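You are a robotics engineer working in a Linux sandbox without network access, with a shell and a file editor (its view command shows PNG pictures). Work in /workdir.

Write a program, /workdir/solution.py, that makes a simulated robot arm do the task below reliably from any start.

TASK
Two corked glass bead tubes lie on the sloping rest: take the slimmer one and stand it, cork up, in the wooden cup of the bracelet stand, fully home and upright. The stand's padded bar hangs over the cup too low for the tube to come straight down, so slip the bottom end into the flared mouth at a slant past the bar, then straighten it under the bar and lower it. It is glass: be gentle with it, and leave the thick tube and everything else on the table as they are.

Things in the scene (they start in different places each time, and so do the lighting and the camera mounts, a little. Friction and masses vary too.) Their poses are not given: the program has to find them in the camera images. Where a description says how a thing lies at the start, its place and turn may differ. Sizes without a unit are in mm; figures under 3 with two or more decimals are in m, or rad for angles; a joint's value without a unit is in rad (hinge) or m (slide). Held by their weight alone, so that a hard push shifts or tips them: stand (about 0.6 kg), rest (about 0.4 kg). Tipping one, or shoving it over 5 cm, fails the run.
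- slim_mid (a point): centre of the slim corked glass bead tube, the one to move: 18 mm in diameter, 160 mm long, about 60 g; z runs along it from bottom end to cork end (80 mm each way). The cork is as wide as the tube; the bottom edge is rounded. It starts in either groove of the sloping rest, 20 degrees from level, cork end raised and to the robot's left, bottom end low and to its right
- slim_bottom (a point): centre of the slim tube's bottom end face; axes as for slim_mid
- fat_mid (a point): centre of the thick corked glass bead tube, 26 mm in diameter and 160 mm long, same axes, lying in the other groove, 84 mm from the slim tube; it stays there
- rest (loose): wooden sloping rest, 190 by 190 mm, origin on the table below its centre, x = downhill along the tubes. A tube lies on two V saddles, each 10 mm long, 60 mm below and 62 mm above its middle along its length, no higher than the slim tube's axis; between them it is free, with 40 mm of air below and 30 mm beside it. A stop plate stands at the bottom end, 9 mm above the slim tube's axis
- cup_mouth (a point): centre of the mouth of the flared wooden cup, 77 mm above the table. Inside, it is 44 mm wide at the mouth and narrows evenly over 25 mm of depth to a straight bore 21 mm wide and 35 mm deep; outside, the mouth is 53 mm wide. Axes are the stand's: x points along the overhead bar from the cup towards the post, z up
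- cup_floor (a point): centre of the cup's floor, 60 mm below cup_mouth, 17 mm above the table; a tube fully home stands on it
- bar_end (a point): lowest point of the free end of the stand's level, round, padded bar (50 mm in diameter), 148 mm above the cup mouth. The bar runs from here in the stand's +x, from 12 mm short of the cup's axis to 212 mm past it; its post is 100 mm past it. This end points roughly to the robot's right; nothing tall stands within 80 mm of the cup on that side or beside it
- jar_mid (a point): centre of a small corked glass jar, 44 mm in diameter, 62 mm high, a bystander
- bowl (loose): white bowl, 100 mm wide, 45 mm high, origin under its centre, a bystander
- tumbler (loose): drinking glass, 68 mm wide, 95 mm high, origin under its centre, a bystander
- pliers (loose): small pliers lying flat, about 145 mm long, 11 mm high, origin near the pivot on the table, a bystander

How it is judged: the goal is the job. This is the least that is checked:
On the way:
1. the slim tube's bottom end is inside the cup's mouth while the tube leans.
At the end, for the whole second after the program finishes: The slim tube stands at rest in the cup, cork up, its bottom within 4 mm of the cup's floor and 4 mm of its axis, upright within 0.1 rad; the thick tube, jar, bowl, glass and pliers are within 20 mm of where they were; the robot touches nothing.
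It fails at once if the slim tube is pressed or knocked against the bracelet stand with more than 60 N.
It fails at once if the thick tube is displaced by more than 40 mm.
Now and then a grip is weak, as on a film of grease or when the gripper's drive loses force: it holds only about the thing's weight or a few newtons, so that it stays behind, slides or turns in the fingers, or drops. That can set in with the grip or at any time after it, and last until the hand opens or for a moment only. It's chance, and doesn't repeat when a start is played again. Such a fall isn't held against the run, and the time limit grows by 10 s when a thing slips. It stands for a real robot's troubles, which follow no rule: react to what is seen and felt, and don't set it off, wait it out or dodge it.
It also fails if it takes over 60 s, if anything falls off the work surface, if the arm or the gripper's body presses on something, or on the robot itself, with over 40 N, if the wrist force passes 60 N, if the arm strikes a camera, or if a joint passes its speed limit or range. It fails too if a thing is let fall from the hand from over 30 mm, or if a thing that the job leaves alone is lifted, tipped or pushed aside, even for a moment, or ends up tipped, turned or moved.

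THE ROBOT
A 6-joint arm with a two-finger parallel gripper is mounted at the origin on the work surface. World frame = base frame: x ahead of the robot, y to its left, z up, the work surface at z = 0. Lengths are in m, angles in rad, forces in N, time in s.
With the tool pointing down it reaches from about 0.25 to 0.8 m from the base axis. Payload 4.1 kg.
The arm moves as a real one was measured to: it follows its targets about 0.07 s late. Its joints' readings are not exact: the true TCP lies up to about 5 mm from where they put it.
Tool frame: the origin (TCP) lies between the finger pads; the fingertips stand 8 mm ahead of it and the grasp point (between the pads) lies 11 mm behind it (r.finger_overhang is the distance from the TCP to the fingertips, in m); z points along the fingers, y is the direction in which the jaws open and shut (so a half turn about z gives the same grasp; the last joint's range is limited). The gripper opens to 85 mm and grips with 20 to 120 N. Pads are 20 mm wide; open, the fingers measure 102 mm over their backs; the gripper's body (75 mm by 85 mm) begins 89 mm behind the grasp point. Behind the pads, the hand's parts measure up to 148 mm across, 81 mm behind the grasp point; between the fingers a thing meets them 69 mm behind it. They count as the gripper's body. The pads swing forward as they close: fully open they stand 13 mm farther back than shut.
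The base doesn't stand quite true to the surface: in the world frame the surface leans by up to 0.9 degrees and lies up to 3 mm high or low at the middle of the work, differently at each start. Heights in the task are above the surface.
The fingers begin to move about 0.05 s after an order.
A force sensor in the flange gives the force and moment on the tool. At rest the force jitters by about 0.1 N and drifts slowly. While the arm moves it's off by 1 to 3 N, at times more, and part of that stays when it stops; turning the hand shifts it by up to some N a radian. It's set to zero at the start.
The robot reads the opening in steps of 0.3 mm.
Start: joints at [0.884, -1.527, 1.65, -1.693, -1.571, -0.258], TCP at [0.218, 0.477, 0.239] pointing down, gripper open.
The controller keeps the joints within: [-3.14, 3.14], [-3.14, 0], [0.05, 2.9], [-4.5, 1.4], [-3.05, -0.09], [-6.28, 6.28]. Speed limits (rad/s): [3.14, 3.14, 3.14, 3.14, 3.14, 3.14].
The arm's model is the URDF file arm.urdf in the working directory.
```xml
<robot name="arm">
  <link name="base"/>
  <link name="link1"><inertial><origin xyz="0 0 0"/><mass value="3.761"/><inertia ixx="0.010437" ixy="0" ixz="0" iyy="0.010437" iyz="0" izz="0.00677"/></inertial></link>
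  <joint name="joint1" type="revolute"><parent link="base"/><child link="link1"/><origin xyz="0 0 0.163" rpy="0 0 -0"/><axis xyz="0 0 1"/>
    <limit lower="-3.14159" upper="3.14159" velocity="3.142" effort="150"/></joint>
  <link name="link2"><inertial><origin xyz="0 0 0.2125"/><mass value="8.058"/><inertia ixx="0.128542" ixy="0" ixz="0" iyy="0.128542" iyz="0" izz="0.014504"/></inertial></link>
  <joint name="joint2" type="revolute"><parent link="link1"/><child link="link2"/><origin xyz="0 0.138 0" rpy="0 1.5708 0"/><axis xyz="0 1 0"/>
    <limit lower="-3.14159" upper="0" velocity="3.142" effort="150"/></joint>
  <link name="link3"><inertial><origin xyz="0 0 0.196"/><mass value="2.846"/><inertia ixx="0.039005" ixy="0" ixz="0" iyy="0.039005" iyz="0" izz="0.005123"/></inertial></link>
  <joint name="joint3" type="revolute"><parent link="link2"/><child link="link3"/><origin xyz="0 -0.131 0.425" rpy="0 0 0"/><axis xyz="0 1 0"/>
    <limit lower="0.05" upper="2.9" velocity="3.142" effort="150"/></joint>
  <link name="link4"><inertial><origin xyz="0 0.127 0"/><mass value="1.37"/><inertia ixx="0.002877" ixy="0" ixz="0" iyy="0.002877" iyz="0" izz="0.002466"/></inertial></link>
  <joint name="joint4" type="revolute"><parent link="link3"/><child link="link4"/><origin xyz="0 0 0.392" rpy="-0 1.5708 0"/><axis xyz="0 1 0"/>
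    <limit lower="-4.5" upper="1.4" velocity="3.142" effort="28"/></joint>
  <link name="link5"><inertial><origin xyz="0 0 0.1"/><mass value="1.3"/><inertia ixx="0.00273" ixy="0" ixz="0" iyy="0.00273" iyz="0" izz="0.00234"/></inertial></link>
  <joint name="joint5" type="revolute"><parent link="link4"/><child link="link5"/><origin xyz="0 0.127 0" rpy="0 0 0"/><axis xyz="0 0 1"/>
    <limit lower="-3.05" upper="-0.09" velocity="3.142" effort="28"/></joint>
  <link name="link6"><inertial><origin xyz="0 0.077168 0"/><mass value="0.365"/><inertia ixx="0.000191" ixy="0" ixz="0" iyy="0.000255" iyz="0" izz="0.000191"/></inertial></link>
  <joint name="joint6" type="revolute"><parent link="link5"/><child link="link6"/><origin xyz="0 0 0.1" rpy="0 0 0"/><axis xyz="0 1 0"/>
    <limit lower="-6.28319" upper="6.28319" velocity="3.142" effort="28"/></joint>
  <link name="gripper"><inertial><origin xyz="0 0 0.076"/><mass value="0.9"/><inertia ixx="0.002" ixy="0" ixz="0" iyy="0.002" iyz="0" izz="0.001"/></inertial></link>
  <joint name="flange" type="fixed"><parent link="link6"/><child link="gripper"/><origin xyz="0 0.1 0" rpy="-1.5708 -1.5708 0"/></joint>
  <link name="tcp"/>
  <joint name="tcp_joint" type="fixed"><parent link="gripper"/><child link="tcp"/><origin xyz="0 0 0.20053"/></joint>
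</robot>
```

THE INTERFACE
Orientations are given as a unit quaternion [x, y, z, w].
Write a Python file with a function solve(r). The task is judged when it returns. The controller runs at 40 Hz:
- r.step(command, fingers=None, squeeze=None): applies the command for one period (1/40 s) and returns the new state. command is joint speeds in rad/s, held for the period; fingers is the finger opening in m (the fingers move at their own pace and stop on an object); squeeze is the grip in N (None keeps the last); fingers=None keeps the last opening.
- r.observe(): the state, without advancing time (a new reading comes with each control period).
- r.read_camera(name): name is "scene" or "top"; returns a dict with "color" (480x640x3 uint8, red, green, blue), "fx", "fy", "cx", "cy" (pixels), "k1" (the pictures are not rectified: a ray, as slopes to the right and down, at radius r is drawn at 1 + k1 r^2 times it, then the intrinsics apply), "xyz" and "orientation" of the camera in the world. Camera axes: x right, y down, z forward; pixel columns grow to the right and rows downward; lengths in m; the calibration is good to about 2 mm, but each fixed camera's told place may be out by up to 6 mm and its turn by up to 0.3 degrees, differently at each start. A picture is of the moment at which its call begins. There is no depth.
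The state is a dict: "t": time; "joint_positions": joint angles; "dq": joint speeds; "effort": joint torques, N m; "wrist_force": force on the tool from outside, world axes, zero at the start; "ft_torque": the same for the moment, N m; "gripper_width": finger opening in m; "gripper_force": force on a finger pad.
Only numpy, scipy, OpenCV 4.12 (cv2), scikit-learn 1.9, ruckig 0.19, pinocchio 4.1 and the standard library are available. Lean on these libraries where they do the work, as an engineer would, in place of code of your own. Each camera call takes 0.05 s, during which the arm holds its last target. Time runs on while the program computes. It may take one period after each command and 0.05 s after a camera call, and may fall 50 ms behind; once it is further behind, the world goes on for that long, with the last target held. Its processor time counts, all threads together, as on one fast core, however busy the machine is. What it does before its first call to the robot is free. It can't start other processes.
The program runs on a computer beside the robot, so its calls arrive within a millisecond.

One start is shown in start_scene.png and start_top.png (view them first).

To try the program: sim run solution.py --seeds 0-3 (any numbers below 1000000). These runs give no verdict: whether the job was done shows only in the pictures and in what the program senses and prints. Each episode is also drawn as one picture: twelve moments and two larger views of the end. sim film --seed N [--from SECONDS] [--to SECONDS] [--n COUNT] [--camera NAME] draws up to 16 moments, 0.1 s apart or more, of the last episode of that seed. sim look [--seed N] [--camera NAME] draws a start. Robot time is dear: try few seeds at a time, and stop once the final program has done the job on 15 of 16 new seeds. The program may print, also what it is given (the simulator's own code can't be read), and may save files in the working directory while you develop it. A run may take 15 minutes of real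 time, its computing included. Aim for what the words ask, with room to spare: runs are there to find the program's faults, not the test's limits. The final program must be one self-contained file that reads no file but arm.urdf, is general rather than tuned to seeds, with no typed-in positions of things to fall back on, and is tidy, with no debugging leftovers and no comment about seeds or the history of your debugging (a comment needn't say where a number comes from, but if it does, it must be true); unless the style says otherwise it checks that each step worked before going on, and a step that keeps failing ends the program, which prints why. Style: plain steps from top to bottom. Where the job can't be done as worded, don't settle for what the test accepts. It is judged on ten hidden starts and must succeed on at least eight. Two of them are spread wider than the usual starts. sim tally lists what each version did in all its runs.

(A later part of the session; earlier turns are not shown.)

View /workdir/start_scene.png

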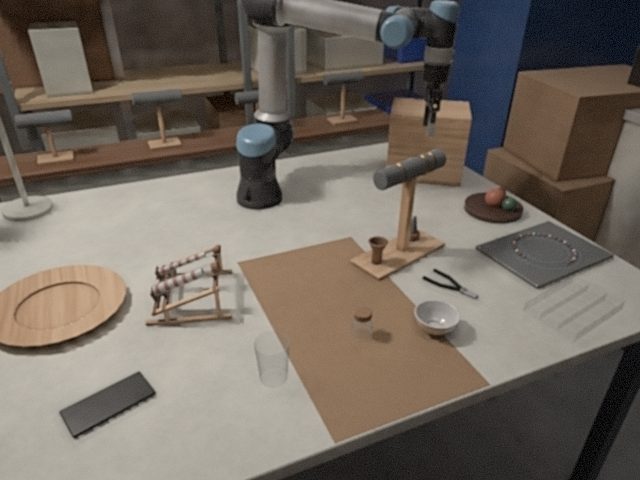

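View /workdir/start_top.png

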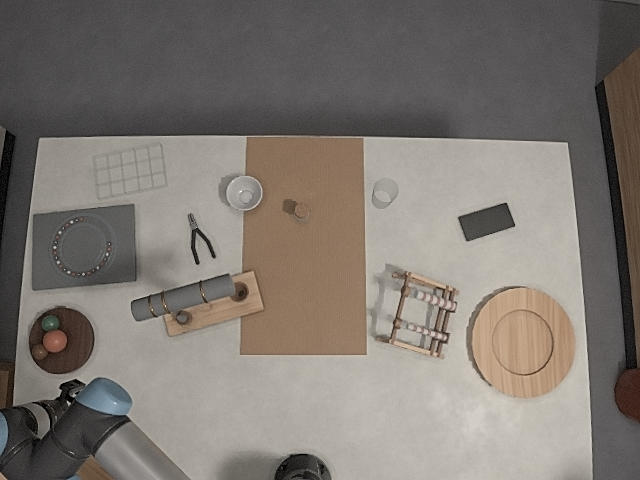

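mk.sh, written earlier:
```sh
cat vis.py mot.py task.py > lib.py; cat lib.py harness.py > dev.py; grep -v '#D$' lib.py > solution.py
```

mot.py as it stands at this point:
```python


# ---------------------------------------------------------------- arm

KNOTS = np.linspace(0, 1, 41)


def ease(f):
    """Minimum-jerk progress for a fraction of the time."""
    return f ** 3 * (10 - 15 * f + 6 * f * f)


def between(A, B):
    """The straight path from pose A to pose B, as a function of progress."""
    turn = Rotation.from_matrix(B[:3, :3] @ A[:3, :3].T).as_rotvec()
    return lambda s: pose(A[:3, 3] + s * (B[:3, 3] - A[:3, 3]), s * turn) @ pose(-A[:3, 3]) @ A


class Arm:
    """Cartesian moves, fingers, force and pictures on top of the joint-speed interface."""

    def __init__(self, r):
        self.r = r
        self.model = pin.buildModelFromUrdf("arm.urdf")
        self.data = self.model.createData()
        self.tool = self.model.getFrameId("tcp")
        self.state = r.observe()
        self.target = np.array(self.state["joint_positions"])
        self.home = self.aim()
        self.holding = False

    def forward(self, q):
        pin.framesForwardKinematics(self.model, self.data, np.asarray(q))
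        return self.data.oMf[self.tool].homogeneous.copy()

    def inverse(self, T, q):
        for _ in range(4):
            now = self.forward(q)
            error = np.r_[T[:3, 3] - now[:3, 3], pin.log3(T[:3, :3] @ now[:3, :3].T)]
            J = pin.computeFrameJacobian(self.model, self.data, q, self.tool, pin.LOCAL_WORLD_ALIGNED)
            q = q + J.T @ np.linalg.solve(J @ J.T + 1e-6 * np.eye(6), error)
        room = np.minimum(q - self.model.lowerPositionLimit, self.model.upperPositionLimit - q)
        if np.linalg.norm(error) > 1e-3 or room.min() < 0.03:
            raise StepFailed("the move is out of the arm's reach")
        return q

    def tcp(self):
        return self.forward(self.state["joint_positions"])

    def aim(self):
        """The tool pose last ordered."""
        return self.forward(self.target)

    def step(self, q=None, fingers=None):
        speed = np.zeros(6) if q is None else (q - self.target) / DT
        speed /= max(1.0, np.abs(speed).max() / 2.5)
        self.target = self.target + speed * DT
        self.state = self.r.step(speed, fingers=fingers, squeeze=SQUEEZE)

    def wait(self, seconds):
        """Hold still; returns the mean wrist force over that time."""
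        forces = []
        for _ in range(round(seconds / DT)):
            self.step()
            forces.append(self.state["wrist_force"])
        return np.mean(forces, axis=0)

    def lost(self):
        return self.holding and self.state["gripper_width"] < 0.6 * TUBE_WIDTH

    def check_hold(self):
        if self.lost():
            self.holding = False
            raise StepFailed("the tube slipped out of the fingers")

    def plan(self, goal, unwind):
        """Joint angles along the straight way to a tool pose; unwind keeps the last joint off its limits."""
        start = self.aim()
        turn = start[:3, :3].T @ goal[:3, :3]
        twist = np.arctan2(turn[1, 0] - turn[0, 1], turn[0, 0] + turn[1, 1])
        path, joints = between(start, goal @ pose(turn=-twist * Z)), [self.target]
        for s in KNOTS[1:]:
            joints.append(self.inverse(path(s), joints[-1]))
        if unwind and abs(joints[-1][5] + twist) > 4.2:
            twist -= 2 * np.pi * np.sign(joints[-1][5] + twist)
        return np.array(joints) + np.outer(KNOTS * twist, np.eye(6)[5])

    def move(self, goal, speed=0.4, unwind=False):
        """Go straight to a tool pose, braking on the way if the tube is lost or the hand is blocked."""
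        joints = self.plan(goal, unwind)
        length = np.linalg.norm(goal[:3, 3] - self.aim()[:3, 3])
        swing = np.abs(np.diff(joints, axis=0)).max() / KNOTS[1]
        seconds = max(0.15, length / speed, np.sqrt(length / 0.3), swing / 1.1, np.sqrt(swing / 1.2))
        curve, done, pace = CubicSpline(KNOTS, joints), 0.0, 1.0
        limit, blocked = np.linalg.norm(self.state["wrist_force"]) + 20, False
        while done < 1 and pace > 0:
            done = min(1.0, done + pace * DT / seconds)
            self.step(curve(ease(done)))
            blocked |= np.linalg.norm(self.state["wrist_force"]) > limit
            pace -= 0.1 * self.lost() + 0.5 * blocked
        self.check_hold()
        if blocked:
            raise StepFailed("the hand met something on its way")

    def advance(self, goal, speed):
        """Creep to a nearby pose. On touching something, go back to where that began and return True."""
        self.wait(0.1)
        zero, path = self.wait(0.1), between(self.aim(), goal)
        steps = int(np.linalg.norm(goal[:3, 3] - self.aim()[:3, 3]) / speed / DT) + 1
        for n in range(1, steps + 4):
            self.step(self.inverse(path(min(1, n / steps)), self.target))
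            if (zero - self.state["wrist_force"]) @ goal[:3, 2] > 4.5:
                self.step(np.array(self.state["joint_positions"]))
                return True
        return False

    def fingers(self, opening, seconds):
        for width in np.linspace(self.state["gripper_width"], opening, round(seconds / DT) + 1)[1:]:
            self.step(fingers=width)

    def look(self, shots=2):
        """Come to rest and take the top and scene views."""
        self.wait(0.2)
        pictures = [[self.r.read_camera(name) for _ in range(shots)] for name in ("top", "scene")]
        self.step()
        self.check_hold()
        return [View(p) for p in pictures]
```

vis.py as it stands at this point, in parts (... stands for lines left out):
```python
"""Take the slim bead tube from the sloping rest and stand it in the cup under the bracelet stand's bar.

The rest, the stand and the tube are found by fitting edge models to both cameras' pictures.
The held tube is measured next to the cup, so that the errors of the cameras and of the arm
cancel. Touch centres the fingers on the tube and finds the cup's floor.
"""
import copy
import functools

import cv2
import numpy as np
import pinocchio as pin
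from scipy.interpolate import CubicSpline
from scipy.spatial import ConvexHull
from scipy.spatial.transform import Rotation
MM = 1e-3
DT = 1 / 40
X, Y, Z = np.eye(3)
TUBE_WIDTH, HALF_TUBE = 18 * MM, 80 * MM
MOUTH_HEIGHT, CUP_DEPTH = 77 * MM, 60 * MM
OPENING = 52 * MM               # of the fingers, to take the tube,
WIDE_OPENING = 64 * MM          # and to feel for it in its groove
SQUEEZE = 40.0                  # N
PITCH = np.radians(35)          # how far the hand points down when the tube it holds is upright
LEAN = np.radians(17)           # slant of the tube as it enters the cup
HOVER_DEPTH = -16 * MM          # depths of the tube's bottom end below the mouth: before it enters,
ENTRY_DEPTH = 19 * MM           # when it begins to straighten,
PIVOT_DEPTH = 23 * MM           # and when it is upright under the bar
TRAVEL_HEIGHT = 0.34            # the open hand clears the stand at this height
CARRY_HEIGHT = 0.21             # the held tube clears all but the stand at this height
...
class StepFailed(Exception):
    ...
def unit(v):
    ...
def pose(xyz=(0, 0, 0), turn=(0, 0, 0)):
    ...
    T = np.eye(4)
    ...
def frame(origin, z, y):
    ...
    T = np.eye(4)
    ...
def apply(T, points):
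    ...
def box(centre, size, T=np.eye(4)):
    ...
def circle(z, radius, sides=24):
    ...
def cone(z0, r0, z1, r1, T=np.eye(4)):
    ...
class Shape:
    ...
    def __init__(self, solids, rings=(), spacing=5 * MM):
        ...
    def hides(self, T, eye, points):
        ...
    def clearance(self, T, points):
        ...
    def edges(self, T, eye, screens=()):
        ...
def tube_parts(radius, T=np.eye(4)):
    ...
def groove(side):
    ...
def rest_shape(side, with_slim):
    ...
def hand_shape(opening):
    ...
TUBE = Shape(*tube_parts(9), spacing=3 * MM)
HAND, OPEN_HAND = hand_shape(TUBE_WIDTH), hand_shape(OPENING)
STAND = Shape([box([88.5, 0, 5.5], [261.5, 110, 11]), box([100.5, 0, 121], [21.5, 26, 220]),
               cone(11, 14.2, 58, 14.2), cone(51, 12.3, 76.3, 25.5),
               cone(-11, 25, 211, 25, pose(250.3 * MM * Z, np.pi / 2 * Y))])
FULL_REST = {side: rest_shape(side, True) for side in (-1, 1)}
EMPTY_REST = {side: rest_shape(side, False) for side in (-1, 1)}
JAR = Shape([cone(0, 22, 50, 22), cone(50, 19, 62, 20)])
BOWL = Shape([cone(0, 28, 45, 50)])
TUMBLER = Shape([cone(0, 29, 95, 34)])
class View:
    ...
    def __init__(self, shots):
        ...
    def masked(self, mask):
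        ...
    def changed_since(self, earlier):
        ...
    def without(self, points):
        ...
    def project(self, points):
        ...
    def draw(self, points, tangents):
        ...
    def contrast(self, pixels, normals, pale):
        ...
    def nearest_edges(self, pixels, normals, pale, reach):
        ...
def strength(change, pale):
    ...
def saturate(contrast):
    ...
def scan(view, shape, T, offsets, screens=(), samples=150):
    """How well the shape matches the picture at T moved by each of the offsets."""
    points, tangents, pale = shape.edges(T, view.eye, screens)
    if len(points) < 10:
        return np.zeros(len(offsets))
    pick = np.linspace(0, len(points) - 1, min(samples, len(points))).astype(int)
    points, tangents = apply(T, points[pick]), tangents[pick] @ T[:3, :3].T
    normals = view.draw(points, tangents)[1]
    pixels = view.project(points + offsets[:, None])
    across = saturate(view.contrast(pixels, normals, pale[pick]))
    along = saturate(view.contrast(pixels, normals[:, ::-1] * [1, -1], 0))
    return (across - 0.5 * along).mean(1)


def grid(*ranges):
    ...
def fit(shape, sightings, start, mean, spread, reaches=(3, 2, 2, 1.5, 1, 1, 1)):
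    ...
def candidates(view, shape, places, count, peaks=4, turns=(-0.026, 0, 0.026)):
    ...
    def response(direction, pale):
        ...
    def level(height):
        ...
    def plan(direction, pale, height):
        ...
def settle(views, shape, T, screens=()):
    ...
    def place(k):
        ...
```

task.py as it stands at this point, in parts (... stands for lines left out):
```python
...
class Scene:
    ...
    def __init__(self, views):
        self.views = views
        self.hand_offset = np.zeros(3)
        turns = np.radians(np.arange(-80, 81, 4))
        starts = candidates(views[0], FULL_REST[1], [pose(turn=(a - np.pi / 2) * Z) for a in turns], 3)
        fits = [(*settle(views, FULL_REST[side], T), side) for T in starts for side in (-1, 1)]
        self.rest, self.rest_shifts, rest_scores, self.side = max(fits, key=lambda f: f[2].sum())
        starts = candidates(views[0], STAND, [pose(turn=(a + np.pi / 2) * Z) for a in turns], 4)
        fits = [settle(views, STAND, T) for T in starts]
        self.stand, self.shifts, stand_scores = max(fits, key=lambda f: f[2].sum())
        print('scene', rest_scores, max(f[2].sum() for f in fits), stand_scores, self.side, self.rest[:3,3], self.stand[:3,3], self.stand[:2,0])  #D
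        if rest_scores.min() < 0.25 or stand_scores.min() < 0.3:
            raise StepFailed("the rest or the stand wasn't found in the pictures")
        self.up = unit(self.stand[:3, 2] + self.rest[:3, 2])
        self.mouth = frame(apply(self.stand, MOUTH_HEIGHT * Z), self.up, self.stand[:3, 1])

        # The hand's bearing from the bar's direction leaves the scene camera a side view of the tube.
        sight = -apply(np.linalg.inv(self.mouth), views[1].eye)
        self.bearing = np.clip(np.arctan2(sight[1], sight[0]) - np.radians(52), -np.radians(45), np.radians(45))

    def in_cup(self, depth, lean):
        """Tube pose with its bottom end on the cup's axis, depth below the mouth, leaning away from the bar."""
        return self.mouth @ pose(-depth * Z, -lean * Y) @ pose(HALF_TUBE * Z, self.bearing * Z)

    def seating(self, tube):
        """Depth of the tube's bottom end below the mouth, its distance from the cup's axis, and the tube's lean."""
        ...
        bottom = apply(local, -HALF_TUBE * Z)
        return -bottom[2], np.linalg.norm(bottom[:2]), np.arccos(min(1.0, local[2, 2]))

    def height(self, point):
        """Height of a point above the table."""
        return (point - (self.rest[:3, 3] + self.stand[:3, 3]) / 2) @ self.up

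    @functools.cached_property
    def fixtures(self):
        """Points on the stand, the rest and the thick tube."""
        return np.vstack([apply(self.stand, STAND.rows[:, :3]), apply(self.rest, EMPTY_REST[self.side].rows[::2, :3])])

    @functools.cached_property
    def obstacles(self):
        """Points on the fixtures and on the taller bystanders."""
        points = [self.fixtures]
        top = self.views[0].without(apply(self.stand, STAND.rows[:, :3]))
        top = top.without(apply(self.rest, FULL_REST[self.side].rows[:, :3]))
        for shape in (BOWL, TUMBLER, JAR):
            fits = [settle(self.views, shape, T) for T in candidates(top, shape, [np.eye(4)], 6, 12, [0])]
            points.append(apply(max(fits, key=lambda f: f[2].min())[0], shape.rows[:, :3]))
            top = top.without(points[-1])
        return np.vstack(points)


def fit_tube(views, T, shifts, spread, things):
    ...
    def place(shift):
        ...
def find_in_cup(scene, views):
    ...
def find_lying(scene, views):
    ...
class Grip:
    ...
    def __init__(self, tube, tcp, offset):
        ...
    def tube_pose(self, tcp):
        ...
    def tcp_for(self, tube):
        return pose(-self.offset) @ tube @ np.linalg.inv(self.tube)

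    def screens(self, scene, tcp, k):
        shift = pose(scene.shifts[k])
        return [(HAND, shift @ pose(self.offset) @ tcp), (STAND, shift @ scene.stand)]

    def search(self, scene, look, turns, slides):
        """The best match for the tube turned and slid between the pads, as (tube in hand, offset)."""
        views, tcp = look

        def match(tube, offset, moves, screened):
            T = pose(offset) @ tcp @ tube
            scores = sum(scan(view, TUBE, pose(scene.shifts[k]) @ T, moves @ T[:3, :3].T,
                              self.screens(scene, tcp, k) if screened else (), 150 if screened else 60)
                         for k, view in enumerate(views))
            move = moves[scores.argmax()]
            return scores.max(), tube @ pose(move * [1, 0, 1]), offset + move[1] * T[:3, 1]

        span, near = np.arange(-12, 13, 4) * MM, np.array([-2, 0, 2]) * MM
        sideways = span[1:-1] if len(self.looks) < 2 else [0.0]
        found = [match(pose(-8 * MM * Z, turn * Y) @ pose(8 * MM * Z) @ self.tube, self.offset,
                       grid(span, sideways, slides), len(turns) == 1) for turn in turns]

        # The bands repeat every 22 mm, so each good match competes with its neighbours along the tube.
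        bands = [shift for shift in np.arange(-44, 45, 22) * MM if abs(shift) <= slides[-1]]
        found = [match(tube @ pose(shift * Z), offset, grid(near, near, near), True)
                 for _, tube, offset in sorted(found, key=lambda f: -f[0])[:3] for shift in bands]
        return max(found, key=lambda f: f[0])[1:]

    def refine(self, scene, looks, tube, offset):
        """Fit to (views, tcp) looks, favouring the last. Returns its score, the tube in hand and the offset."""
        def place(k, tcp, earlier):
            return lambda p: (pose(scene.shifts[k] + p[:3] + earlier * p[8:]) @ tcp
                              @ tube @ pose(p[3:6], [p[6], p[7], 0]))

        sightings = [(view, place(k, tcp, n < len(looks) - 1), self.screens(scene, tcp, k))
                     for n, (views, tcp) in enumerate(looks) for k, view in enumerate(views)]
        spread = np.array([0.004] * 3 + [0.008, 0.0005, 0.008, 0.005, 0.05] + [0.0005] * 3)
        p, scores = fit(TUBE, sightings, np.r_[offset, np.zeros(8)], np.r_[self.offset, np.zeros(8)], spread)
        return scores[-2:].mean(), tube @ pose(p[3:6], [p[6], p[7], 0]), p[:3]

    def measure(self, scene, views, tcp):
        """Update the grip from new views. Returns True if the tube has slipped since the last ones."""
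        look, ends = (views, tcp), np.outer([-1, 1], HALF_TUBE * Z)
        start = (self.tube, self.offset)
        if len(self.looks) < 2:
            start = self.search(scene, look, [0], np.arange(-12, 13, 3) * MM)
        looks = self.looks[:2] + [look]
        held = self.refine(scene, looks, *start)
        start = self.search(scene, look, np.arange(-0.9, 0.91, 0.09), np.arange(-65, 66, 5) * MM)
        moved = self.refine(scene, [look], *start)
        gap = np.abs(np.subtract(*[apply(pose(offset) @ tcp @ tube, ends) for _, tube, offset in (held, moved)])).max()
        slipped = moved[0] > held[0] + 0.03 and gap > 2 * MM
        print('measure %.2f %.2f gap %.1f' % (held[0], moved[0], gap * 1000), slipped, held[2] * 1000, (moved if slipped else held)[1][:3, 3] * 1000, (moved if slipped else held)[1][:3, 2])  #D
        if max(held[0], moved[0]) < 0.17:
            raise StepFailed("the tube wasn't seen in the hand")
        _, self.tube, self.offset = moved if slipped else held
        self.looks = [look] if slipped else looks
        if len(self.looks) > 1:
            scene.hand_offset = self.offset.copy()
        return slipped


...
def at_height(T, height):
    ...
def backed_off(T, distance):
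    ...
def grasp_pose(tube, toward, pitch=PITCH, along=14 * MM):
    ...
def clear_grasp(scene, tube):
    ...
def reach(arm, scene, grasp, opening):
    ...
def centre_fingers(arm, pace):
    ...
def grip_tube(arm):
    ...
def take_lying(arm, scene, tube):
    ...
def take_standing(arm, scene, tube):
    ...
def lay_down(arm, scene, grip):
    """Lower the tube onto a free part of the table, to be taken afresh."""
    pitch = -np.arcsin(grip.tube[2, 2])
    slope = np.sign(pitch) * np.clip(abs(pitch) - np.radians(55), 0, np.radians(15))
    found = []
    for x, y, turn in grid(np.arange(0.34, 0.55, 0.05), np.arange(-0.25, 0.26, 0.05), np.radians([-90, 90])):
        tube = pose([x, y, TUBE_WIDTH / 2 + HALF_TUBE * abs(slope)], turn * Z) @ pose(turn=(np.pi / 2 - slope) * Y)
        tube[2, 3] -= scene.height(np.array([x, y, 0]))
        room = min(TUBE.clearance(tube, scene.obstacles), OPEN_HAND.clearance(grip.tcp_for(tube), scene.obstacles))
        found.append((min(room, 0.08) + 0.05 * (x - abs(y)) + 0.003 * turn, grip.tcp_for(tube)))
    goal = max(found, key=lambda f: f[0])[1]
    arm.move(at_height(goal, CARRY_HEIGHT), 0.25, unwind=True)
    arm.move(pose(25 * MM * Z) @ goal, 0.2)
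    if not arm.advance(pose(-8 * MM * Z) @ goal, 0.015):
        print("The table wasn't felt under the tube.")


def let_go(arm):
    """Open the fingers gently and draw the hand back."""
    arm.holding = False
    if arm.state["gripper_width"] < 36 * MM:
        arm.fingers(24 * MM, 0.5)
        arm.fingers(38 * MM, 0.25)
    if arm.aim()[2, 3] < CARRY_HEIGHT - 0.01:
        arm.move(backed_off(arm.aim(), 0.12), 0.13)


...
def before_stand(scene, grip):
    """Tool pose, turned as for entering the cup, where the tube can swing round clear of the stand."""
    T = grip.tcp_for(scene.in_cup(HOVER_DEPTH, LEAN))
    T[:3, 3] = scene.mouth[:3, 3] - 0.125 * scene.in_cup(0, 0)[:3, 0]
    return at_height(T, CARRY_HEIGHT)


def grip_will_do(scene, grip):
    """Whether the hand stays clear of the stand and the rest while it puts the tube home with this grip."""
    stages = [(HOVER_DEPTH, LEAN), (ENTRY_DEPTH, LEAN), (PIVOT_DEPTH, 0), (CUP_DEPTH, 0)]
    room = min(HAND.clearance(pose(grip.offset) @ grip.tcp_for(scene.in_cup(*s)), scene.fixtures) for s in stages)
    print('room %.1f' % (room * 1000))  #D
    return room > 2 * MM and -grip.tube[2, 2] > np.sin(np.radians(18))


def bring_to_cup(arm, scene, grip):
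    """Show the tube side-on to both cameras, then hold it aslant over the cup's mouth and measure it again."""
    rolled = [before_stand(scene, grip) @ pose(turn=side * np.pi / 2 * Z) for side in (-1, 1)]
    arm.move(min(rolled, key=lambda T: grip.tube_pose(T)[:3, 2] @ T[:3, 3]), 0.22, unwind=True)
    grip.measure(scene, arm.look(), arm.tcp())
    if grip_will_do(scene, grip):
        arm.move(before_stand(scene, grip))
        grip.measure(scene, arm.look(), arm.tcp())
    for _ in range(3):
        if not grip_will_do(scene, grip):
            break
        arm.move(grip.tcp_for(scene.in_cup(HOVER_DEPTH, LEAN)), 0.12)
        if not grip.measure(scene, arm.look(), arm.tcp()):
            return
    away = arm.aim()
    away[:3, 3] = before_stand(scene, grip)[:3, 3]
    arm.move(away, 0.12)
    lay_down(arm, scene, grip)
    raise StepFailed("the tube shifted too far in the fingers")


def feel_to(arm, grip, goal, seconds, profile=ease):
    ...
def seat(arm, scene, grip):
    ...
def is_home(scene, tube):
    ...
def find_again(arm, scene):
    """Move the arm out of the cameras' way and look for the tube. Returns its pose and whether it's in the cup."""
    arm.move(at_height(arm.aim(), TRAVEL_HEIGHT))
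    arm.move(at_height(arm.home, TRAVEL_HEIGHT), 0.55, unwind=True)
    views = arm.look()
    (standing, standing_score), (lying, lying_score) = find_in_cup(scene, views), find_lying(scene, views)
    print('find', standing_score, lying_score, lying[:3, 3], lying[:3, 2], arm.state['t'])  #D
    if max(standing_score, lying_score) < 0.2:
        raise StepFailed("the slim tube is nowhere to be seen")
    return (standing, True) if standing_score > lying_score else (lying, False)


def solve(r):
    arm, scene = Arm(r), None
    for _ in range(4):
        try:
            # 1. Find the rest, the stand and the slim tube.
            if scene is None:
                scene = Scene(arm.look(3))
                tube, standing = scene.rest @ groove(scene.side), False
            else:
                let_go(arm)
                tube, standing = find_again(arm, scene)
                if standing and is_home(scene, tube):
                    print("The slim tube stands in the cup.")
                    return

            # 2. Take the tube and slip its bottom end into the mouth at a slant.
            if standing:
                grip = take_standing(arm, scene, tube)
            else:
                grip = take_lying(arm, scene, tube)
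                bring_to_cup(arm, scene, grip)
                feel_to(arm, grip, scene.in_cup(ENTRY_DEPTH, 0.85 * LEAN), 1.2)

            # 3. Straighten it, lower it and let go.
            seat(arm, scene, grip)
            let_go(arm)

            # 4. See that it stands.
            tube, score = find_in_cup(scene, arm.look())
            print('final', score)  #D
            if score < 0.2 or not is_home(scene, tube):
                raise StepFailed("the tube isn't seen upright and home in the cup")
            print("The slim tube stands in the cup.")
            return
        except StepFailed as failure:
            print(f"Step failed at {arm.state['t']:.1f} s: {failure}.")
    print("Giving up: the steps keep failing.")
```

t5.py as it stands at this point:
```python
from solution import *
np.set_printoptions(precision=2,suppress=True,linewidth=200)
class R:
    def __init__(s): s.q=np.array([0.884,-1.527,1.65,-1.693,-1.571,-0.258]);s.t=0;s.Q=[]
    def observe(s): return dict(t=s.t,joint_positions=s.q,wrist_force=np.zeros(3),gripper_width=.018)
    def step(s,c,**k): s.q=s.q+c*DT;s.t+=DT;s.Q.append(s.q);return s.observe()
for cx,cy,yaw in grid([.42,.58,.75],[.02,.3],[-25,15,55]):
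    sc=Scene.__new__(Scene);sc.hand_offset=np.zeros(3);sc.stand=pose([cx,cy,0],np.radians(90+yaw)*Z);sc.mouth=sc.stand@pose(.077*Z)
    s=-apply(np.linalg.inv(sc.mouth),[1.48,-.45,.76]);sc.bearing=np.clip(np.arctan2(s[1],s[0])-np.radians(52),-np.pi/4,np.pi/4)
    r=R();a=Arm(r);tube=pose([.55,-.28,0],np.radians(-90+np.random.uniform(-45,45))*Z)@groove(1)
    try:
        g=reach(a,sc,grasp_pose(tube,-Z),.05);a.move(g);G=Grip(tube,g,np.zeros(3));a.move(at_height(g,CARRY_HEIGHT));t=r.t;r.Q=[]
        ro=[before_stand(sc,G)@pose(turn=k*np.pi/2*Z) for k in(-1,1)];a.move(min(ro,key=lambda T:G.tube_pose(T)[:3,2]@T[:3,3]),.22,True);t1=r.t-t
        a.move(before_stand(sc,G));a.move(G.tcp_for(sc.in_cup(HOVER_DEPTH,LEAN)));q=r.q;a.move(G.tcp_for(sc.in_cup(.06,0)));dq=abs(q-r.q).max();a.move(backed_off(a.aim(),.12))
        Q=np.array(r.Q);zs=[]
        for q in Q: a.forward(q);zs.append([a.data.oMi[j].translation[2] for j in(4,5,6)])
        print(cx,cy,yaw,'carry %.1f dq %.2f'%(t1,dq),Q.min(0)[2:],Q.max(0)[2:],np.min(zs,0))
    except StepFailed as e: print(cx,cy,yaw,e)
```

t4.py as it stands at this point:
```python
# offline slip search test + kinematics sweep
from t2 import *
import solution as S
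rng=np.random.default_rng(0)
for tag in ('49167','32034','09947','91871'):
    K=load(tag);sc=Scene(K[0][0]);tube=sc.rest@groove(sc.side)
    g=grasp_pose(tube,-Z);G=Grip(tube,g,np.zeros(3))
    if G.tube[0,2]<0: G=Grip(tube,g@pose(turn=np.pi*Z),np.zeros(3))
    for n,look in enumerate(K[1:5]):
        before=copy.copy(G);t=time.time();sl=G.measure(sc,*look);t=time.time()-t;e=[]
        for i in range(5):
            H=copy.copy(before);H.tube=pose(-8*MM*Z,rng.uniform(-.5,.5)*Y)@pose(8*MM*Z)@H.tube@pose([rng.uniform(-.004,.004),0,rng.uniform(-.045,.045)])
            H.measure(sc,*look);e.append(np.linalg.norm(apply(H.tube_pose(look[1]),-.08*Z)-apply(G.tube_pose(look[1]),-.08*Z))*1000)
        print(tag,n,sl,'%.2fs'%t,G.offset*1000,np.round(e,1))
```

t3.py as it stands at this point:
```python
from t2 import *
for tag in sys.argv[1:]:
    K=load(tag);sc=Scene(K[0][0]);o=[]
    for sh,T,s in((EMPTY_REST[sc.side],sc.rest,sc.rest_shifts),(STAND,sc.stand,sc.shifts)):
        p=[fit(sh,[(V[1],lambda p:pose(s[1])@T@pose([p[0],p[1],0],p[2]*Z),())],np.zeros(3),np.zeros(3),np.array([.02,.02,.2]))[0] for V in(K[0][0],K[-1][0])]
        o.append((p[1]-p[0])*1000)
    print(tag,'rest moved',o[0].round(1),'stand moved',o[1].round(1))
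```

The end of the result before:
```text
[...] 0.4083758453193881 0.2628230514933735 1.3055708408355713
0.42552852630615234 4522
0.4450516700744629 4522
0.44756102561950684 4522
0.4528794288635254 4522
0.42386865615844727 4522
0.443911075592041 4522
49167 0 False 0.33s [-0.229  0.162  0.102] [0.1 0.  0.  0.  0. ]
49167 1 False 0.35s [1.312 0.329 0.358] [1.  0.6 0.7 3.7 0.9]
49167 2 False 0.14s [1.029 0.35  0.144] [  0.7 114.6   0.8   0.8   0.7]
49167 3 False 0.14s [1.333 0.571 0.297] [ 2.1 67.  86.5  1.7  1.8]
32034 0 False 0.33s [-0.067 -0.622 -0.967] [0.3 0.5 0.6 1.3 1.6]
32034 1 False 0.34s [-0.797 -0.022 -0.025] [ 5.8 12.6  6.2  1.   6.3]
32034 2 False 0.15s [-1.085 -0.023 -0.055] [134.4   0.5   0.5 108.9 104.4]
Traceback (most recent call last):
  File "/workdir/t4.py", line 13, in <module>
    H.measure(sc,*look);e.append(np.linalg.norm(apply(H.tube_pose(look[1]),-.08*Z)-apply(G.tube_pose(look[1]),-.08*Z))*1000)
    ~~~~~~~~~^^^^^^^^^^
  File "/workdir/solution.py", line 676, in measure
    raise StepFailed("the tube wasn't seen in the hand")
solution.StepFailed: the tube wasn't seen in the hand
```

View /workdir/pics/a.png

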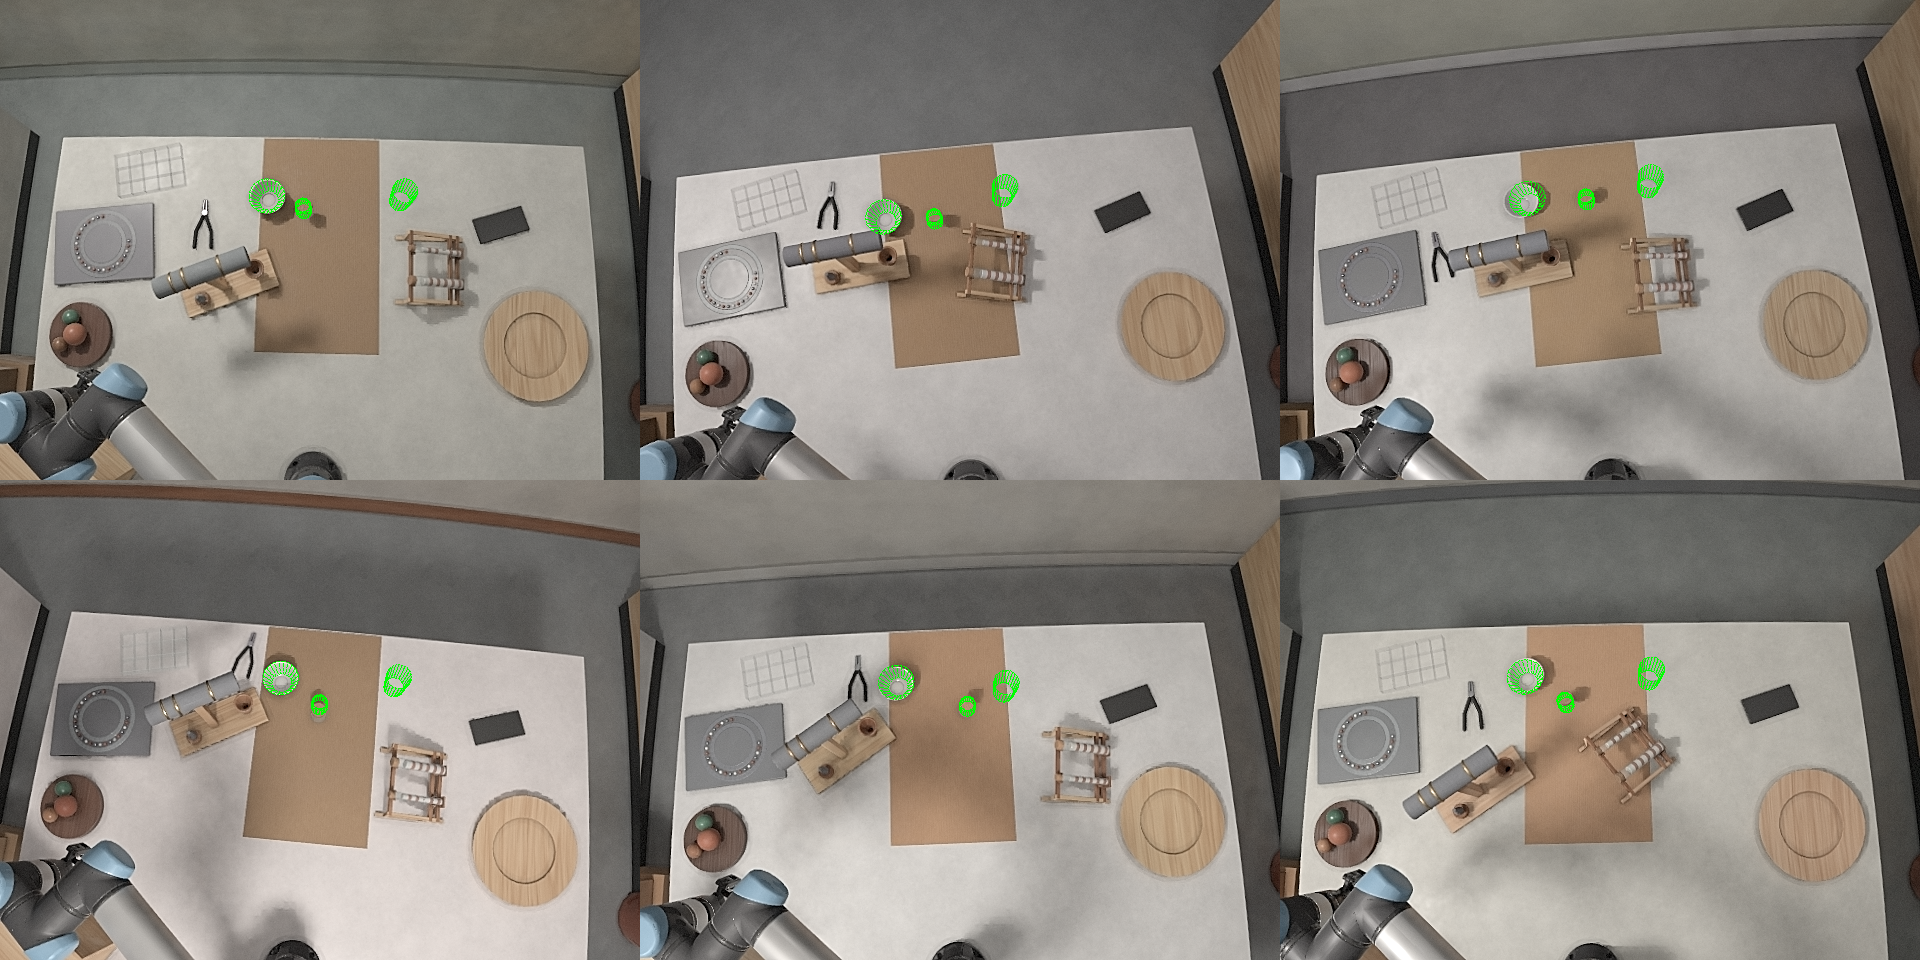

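```bash
cd /workdir; cat > ed.py <<'E'
def rep(s,a,b):
    assert a in s,a
    return s.replace(a,b)
def cut(s,a,b,new):
    i=s.index(a);j=s.index(b,i);return s[:i]+new+s[j:]
E
python3 - <<'E'
from ed import *
s=open('mot.py').read()
s=rep(s,"if unwind and abs(joints[-1][5] + twist) > 4.2:","if unwind and not -5.6 < joints[-1][5] + twist < 3.6:")
open('mot.py','w').write(s)
s=open('vis.py').read()
s=rep(s,"    return (across - 0.5 * along).mean(1)","    return (across - 0.5 * along).mean(1) * min(1, len(pale) / 100)")
s=rep(s,"at T moved by each of the offsets.","at T moved by each of the offsets; few edges count less.")
open('vis.py','w').write(s)
s=open('task.py').read()
s=rep(s,"f[2].min())[0], shape","f[2].sum())[0], shape")
s=cut(s,"    def search(self","    def refine",'''    def search(self, scene, look, turns, slides):
        """The best match for the tube turned and slid between the pads, as (tube in hand, offset)."""
        views, tcp = [view.changed_since(first) for view, first in zip(look[0], scene.views)], look[1]

        def match(tube, offset, moves):
            T = pose(offset) @ tcp @ tube
            scores = sum(scan(view, TUBE, pose(scene.shifts[k]) @ T, moves @ T[:3, :3].T,
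                              self.screens(scene, tcp, k), 70) for k, view in enumerate(views))
            move = moves[scores.argmax()]
            return scores.max(), tube @ pose(move * [1, 0, 1]), offset + move[1] * T[:3, 1]

        span, near = np.arange(-9, 10, 3) * MM, np.array([-1.5, 0, 1.5]) * MM
        sideways = span if len(self.looks) < 2 else [0.0]
        found = [match(pose(-8 * MM * Z, turn * Y) @ pose(8 * MM * Z) @ self.tube @ pose(slide * Z), self.offset,
                       grid(span, sideways[::3] if len(turns) > 1 else sideways, 1.1 * span))
                 for turn in turns for slide in slides]
        found = [match(tube @ pose(turn=turn * Y), offset, grid(near, 2 * near if len(sideways) > 1 else [0.0], near))
                 for _, tube, offset in sorted(found, key=lambda f: -f[0])[:6] for turn in (-0.025, 0, 0.025)]
        return max(found, key=lambda f: f[0])[1:]

''')
s=cut(s,"        start = self.search(scene, look, [0]","        gap =",'''        start = self.search(scene, look, [0], [0])
        looks = self.looks[:2] + [look]
        held = self.refine(scene, looks, *start)
        for turns, slides in ((2, 2), (12, 3)):
            start = self.search(scene, look, np.arange(-turns, turns + 1) * 0.075, np.arange(-slides, slides + 1) * 22 * MM)
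            moved = self.refine(scene, [look], *start)
            if held[0] > max(0.28, moved[0] - 0.03):
                break
''')
s=cut(s,"\n        # The hand's bearing","    def in_cup","        self.bearing = 0.0\n\n")
s=rep(s,"def grip_will_do",'''def choose_bearing(arm, scene, grip):
    """Set the hand's bearing from the bar: side-on to the scene camera, as far as the arm's reach allows."""
    sight = -apply(np.linalg.inv(scene.mouth), scene.views[1].eye)
    wanted = np.clip(np.arctan2(sight[1], sight[0]) - np.radians(54), -np.radians(45), np.radians(45))
    for change in np.radians([0, -8, 8, -16, 16, -24, -32]):
        scene.bearing = wanted + change
        with contextlib.suppress(StepFailed):
            joints = arm.plan(before_stand(scene, grip), True)[-1]
            if joints[2] > 0.75 and joints[4] < -0.3:
                return
    scene.bearing = wanted


def grip_will_do''')
s=rep(s,"    rolled = [before","    choose_bearing(arm, scene, grip)\n    rolled = [before")
open('task.py','w').write(s)
s=open('vis.py').read();open('vis.py','w').write(rep(s,"import copy\n","import contextlib\nimport copy\n"))
s=open('t5.py').read();s=rep(s,"        ro=[","        sc.views=[0,type('V',(),dict(eye=np.array([1.48,-.45,.76])))];choose_bearing(a,sc,G);sc.fixtures=apply(sc.stand,STAND.rows[:,:3])\n        ro=[");s=rep(s,"print(cx,cy,yaw,'carry","a.move(at_height(a.aim(),.34));a.move(at_height(a.home,.34),.5,True);print(cx,cy,yaw,round(np.degrees(sc.bearing)),grip_will_do(sc,G),'carry");open('t5.py','w').write(s)
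s=open('t4.py').read();s=rep(s,"('49167','32034','09947','91871')","sys.argv[1:]");open('t4.py','w').write(s)
E
sh mk.sh; export OMP_NUM_THREADS=1; python3 t4.py 49167 32034 >o2 & python3 t4.py 09947 91871 > o4 & python3 t5.py; wait; cat o2 o4
```

```text
0.42 0.02 -25.0 37 True carry 2.2 dq 0.37 [ 1.43 -2.02 -1.74 -4.68] [ 1.91 -0.78 -0.99 -2.44] [0.35 0.35 0.28]
0.42 0.02 15.0 -3 True carry 2.8 dq 0.45 [ 1.23 -1.79 -1.83 -4.53] [ 1.91 -0.7  -1.01 -1.78] [0.35 0.35 0.27]
0.42 0.02 55.0 -43 True carry 2.1 dq 0.43 [ 1.28 -1.95 -1.78 -4.32] [ 1.91 -0.72 -1.04 -2.22] [0.35 0.35 0.28]
0.42 0.3 -25.0 26 True carry 3.3 dq 0.56 [ 1.29 -2.11 -1.83 -4.33] [ 2.3  -1.13 -0.45 -1.55] [0.3  0.3  0.28]
0.42 0.3 15.0 -14 True carry 2.1 dq 0.71 [ 1.68 -2.11 -1.66 -4.2 ] [ 2.29 -1.06 -0.48 -1.89] [0.3  0.3  0.28]
0.42 0.3 55.0 -45 True carry 2.0 dq 0.61 [ 1.63 -2.11 -1.63 -4.07] [ 2.15 -1.   -0.62 -2.1 ] [0.32 0.32 0.28]
0.58 0.02 -25.0 33 True carry 2.2 dq 0.40 [ 1.03 -2.07 -1.69 -4.56] [ 1.65 -0.67 -0.79 -2.54] [0.35 0.35 0.28]
0.58 0.02 15.0 -7 True carry 2.3 dq 0.54 [ 0.89 -1.99 -1.76 -4.43] [ 1.56 -0.54 -0.82 -2.36] [0.35 0.35 0.27]
0.58 0.02 55.0 -45 True carry 2.5 dq 0.53 [ 0.75 -1.84 -1.82 -4.23] [ 1.5  -0.52 -0.89 -1.9 ] [0.35 0.35 0.28]
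0.58 0.3 -25.0 21 True carry 3.0 dq 0.39 [ 1.28 -2.23 -1.83 -4.06] [ 1.97 -1.34 -0.36 -1.51] [0.29 0.29 0.28]
0.58 0.3 15.0 -19 True carry 2.9 dq 0.61 [ 1.32 -2.23 -1.83 -3.97] [ 1.92 -1.19 -0.39 -1.68] [0.29 0.29 0.28]
0.58 0.3 55.0 -45 True carry 2.3 dq 0.64 [ 1.26 -1.97 -1.77 -3.99] [ 1.7  -0.9  -0.58 -2.05] [0.32 0.32 0.28]
0.75 0.02 -25.0 12 True carry 2.5 dq 0.50 [ 1.01 -2.07 -1.7  -4.2 ] [ 1.64 -0.86 -0.45 -2.  ] [0.31 0.31 0.27]
0.75 0.02 15.0 -28 True carry 2.2 dq 0.67 [ 0.84 -2.07 -1.69 -4.05] [ 1.65 -0.74 -0.51 -2.  ] [0.31 0.31 0.28]
0.75 0.02 55.0 -69 True carry 2.4 dq 0.64 [ 0.79 -1.8  -1.83 -3.78] [ 1.38 -0.83 -0.62 -1.8 ] [0.31 0.31 0.28]
0.75 0.3 -25.0 15 True carry 2.2 dq 0.29 [ 1.37 -2.27 -1.81 -3.65] [ 1.57 -1.61 -0.32 -1.45] [0.27 0.27 0.28]
0.75 0.3 15.0 -25 True carry 2.2 dq 0.40 [ 1.27 -2.27 -1.82 -3.63] [ 1.47 -1.38 -0.35 -1.45] [0.27 0.27 0.28]
0.75 0.3 55.0 -61 True carry 2.2 dq 0.63 [ 1.07 -2.13 -1.8  -3.55] [ 1.48 -1.18 -0.48 -1.56] [0.28 0.28 0.28]
49167 0 False 0.21s [-0.136  0.112  0.118] [0. 0. 0. 0. 0.]
49167 1 False 0.21s [1.001 0.218 0.394] [0.7 0.7 0.8 0.9 0.7]
49167 2 False 0.16s [1.016 0.295 0.162] [0.7 0.7 0.7 0.7 0.7]
49167 3 False 0.16s [1.336 0.521 0.314] [1.7 2.1 1.7 1.7 1.7]
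32034 0 False 0.20s [-0.105 -0.489 -0.962] [0.1 0.2 0.1 0.2 0.6]
32034 1 False 0.22s [-0.271  0.313 -0.075] [2.6 2.5 6.5 1.2 4.3]
32034 2 False 0.17s [-0.8    0.251 -0.214] [0.4 0.4 0.4 0.5 0.4]
32034 3 False 0.15s [-0.783  0.232 -0.239] [1.6 1.9 1.4 1.5 1.6]
09947 0 False 0.21s [ 0.016  0.066 -0.088] [0.2 0.2 0.2 0.3 0.2]
09947 1 False 0.21s [-8.619  0.089  1.511] [1.7 0.7 1.4 0.9 0.2]
09947 2 False 0.16s [-8.709 -0.3    1.008] [0.6 0.4 0.7 0.5 0.7]
09947 3 False 0.16s [-8.745 -0.778  1.228] [0.6 0.7 0.8 0.8 0.6]
91871 0 False 0.20s [-0.022 -0.148 -0.208] [6.4 6.1 6.4 6.4 6.5]
91871 1 False 0.21s [-3.575 -0.363 -0.021] [2.4 4.6 1.4 0.5 2. ]
91871 2 False 0.17s [-4.242 -0.369  0.429] [0.6 0.7 0.5 0.7 0.6]
91871 3 False 0.15s [-3.905 -0.32   0.258] [0.9 1.  2.5 1.1 0.6]
```

```bash
cd /workdir; python3 - <<'E'
from ed import *
s=open('task.py').read()
s=rep(s,"        self.mouth = frame(apply(self.stand, MOUTH_HEIGHT * Z), self.up, self.stand[:3, 1])\n","")
s=rep(s,"    def in_cup(self",'''    def follow(self, views, shape, T, shifts):
        """The pose of the rest or the stand, in case it has slid on the table."""
        offsets = grid(*2 * [np.arange(-24, 25, 3) * MM], [0.0])
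        scores = sum(scan(view, shape, pose(shift) @ T, offsets) for view, shift in zip(views, shifts))
        start = pose(offsets[scores.argmax()]) @ T

        def place(shift):
            return lambda p: pose(shift) @ start @ pose([p[0], p[1], 0], p[2] * Z)

        sightings = [(view, place(shift), ()) for view, shift in zip(views, shifts)]
        moved = place(np.zeros(3))(fit(shape, sightings, np.zeros(3), np.zeros(3), np.array([0.02, 0.02, 0.2]))[0])
        print('follow', (moved[:3, 3] - T[:3, 3]) * 1000)  #D
        return moved if np.linalg.norm(moved[:3, 3] - T[:3, 3]) > 1.5 * MM else T

    @property
    def mouth(self):
        return frame(apply(self.stand, MOUTH_HEIGHT * Z), self.up, self.stand[:3, 1])

    def in_cup(self''')
s=rep(s,"    @functools.cached_property\n    def fixtures","    @property\n    def fixtures")
s=rep(s,"        if len(self.looks) > 1:\n","        if slipped:\n            scene.stand = scene.follow(views, STAND, scene.stand, scene.shifts)\n        elif len(self.looks) > 1:\n")
s=rep(s,"    views = arm.look()\n    (standing","    views = arm.look()\n    scene.stand = scene.follow(views, STAND, scene.stand, scene.shifts)\n    scene.rest = scene.follow(views, EMPTY_REST[scene.side], scene.rest, scene.rest_shifts)\n    (standing")
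s=cut(s,"    away = arm.aim()","    raise StepFailed(\"the tube shifted","")
s=rep(s,'''    """Lower the tube onto a free part of the table, to be taken afresh."""
''','''    """Unless the cup already holds the tube, lower it onto a free part of the table, to be taken afresh."""
    depth, aside, _ = scene.seating(grip.tube_pose(arm.tcp()))
    if depth > 28 * MM and aside < 10 * MM:
        return
    away = (arm.aim()[:3, 3] - scene.mouth[:3, 3]) * [1, 1, 0]
    if np.linalg.norm(away) < 0.1:
        if depth > 0 and aside < 20 * MM:
            feel_to(arm, grip, scene.in_cup(ENTRY_DEPTH, LEAN), 0.8)
            feel_to(arm, grip, scene.in_cup(HOVER_DEPTH, LEAN), 0.8)
        arm.move(at_height(pose(-0.1 * scene.in_cup(0, 0)[:3, 0]) @ arm.aim(), CARRY_HEIGHT), 0.12)
''')
s=rep(s,"                let_go(arm)\n                tube, standing = find","                if arm.holding:\n                    lay_down(arm, scene, grip)\n                let_go(arm)\n                tube, standing = find")
s=rep(s,"arm, scene = Arm(r), None","arm, scene, grip = Arm(r), None, None")
open('task.py','w').write(s)
E
sh mk.sh; sim run dev.py --seeds 4-9 | grep -v -e drawn -e room
```

```text
seed 4: ran (29.31 s, 3.08 s of it while the program computed)
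  peaks (forces smoothed over 0.04 s; joint_speed as a share of its limit): {'wrist_N': 4.83, 'joint_speed': 0.65}
  printed:
    scene [0.451 0.467] 1.03316235476816 [0.508 0.525] -1 [ 0.507 -0.277  0.001] [0.68  0.2   0.003] [-0.483  0.875]
    centre 0.87 gap 9.3
    centre -0.70 gap 0.9
    width 15.5 force 39.2
    measure 0.36 0.36 gap 0.0 False [-8.35   0.121  0.132] [-14.116   0.002  -6.098] [ 0.827  0.003 -0.563]
    measure 0.43 0.43 gap 1.2 False [-8.631  0.397  0.808] [-14.222  -0.321  -6.32 ] [ 0.826  0.007 -0.564]
    measure 0.39 0.40 gap 1.6 False [-8.179  0.036  0.706] [-14.213  -0.346  -7.374] [ 0.824  0.009 -0.567]
    measure 0.41 0.41 gap 0.9 False [-8.607 -0.501  0.875] [-14.414  -0.368  -6.291] [ 0.823  0.011 -0.568]
    seat 0.01946082080166167 0.0008603242545724001 0.253948914056947
    contact [-0.687 -0.172  3.977] 55 81
    floor 0.060214362588618925
    final 0.39072016180502994
    home? 59.0 0.3 0.013
    The slim tube stands in the cup.
    tag 09947 t 27.6083
seed 5: ran (29.36 s, 3.13 s of it while the program computed)
  peaks (forces smoothed over 0.04 s; joint_speed as a share of its limit): {'wrist_N': 5.67, 'joint_speed': 0.65}
  printed:
    scene [0.468 0.47 ] 1.094128452172615 [0.525 0.569] 1 [ 0.539 -0.19  -0.003] [0.614 0.093 0.001] [-0.127  0.992]
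    centre 1.00 gap 5.6
    centre -1.14 gap 0.9
    width 15.5 force 39.1
    measure 0.33 0.32 gap 0.2 False [-4.517 -1.587 -5.887] [-10.175  -0.096  -6.684] [ 0.82   0.    -0.572]
    measure 0.37 0.37 gap 2.3 False [-1.85  -0.866 -4.011] [-5.838 -1.359 -7.478] [ 0.821  0.004 -0.571]
    measure 0.43 0.44 gap 0.9 False [-1.393 -0.692 -3.327] [-6.598 -2.261 -7.096] [ 0.821  0.007 -0.57 ]
    measure 0.36 0.36 gap 2.7 False [-0.579 -0.379 -3.013] [-6.381 -2.528 -7.417] [ 0.818  0.01  -0.576]
    seat 0.01827731072625481 0.0005885241952511321 0.2589313530420775
    contact [-0.567 -0.064  4.675] 50 81
    floor 0.059657180657675044
    final 0.41489179286840094
    home? 59.6 0.3 0.009
    The slim tube stands in the cup.
    tag 91871 t 27.625
seed 6: ran (28.91 s, 3.01 s of it while the program computed)
  peaks (forces smoothed over 0.04 s; joint_speed as a share of its limit): {'wrist_N': 4.8, 'joint_speed': 0.65}
  printed:
    scene [0.464 0.456] 1.104634714358836 [0.582 0.522] 1 [ 0.537 -0.157  0.   ] [0.446 0.18  0.002] [-0.253  0.967]
    centre 1.01 gap 4.2
    centre -0.64 gap 0.9
    width 15.5 force 39.0
    measure 0.39 0.39 gap 0.0 False [-3.68   0.099 -1.12 ] [-10.314  -0.018  -4.517] [ 0.812  0.002 -0.584]
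    measure 0.41 0.40 gap 1.9 False [-4.14  -0.115 -1.276] [-11.217   0.37   -5.556] [ 0.814  0.004 -0.581]
    measure 0.37 0.39 gap 2.4 False [-4.641 -0.181 -1.016] [-11.497   0.768  -5.352] [ 0.813  0.008 -0.582]
    measure 0.36 0.36 gap 2.5 False [-4.718  0.307 -1.302] [-11.42    0.915  -5.193] [ 0.809  0.01  -0.587]
    seat 0.019162459799762277 0.0012161870639377085 0.2595718075204673
    contact [-0.35  -0.292  3.945] 44 81
    floor 0.05906817698162181
    final 0.34533815158459946
    home? 58.4 0.3 0.020
    The slim tube stands in the cup.
    tag 94123 t 27.1833
seed 7: ran (30.05 s, 3.08 s of it while the program computed)
  peaks (forces smoothed over 0.04 s; joint_speed as a share of its limit): {'wrist_N': 5.04, 'joint_speed': 0.65}
  printed:
    scene [0.465 0.404] 1.1256488787560466 [0.579 0.546] -1 [ 0.473 -0.107 -0.001] [0.478 0.201 0.001] [-0.165  0.986]
    centre 1.21 gap 4.2
    centre -0.92 gap 0.9
    width 17.1 force 11.7
    width 15.5 force 39.6
    measure 0.35 0.35 gap 0.0 False [-2.89  -1.912 -2.236] [-17.528  -0.036   2.059] [ 0.81  -0.    -0.586]
    measure 0.35 0.36 gap 1.2 False [-1.954 -1.159 -1.418] [-16.299  -0.485   0.822] [ 0.815  0.002 -0.58 ]
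    measure 0.33 0.34 gap 0.5 False [-1.508 -0.976 -1.25 ] [-16.355  -0.743   1.049] [ 0.816  0.005 -0.578]
    measure 0.31 0.30 gap 1.3 False [-1.65  -0.324 -1.189] [-16.337  -0.964   0.928] [ 0.815  0.006 -0.58 ]
    seat 0.018859542347328784 0.0007845761169360338 0.25393869323651175
    contact [-0.968 -0.009  3.832] 48 81
    floor 0.059496821951287596
    final 0.31721175160265846
    home? 59.6 0.7 0.008
    The slim tube stands in the cup.
    tag 72341 t 28.3333
seed 8: ran (28.87 s, 2.87 s of it while the program computed)
  peaks (forces smoothed over 0.04 s; joint_speed as a share of its limit): {'wrist_N': 5.93, 'joint_speed': 0.65}
  printed:
    scene [0.48 0.43] 1.0954138818193562 [0.571 0.524] 1 [ 0.642 -0.16  -0.002] [ 0.453  0.162 -0.   ] [-0.481  0.877]
    width 15.5 force 39.1
    measure 0.37 0.37 gap 0.0 False [-0.051 -0.655 -1.243] [ -8.692  -0.022 -10.227] [ 0.822 -0.    -0.57 ]
    measure 0.39 0.38 gap 1.1 False [ 2.165 -0.412 -0.143] [ -6.151  -0.439 -10.422] [ 0.82  -0.001 -0.572]
    measure 0.35 0.35 gap 1.7 False [ 2.608 -0.157  0.16 ] [ -6.261  -0.633 -10.253] [ 0.82   0.001 -0.572]
    measure 0.34 0.33 gap 2.2 False [ 2.881  0.362 -0.116] [ -6.026  -0.839 -10.421] [ 0.818 -0.    -0.575]
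    seat 0.018951718456719183 0.0007412266413755113 0.2547508713082823
    contact [-0.156 -0.09   5.136] 22 81
    floor 0.056305729647237374
    final 0.3308953049659999
    home? 58.0 1.5 0.024
    The slim tube stands in the cup.
    tag 50848 t 27.15
seed 9: ran (29.28 s, 2.88 s of it while the program computed)
  peaks (forces smoothed over 0.04 s; joint_speed as a share of its limit): {'wrist_N': 4.28, 'joint_speed': 0.65}
  printed:
    scene [0.47  0.474] 1.0932764743740728 [0.543 0.55 ] 1 [ 0.484 -0.26  -0.   ] [0.638 0.195 0.002] [-0.476  0.879]
    centre 0.85 gap 3.7
    centre -1.01 gap 0.9
    width 15.5 force 39.1
    measure 0.39 0.39 gap 0.0 False [-2.335  1.115  2.932] [-18.586   0.05   -5.674] [ 0.827  0.    -0.562]
    measure 0.41 0.41 gap 0.3 False [0.827 1.39  2.891] [-15.197  -0.239  -5.316] [ 0.827  0.    -0.562]
    measure 0.40 0.40 gap 0.4 False [0.744 1.051 2.677] [-15.151  -0.441  -5.912] [ 0.827  0.001 -0.562]
    measure 0.40 0.42 gap 1.3 False [1.238 0.328 2.812] [-15.048  -0.395  -5.275] [ 0.827  0.001 -0.563]
    seat 0.019065207353509334 0.0004619616555327324 0.25294680894761734
    contact [-0.772  0.271  4.491] 56 81
    floor 0.06038733991059542
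    final 0.42450987520719413
    home? 61.0 0.3 0.010
    The slim tube stands in the cup.
    tag 13522 t 27.575
6 run
```

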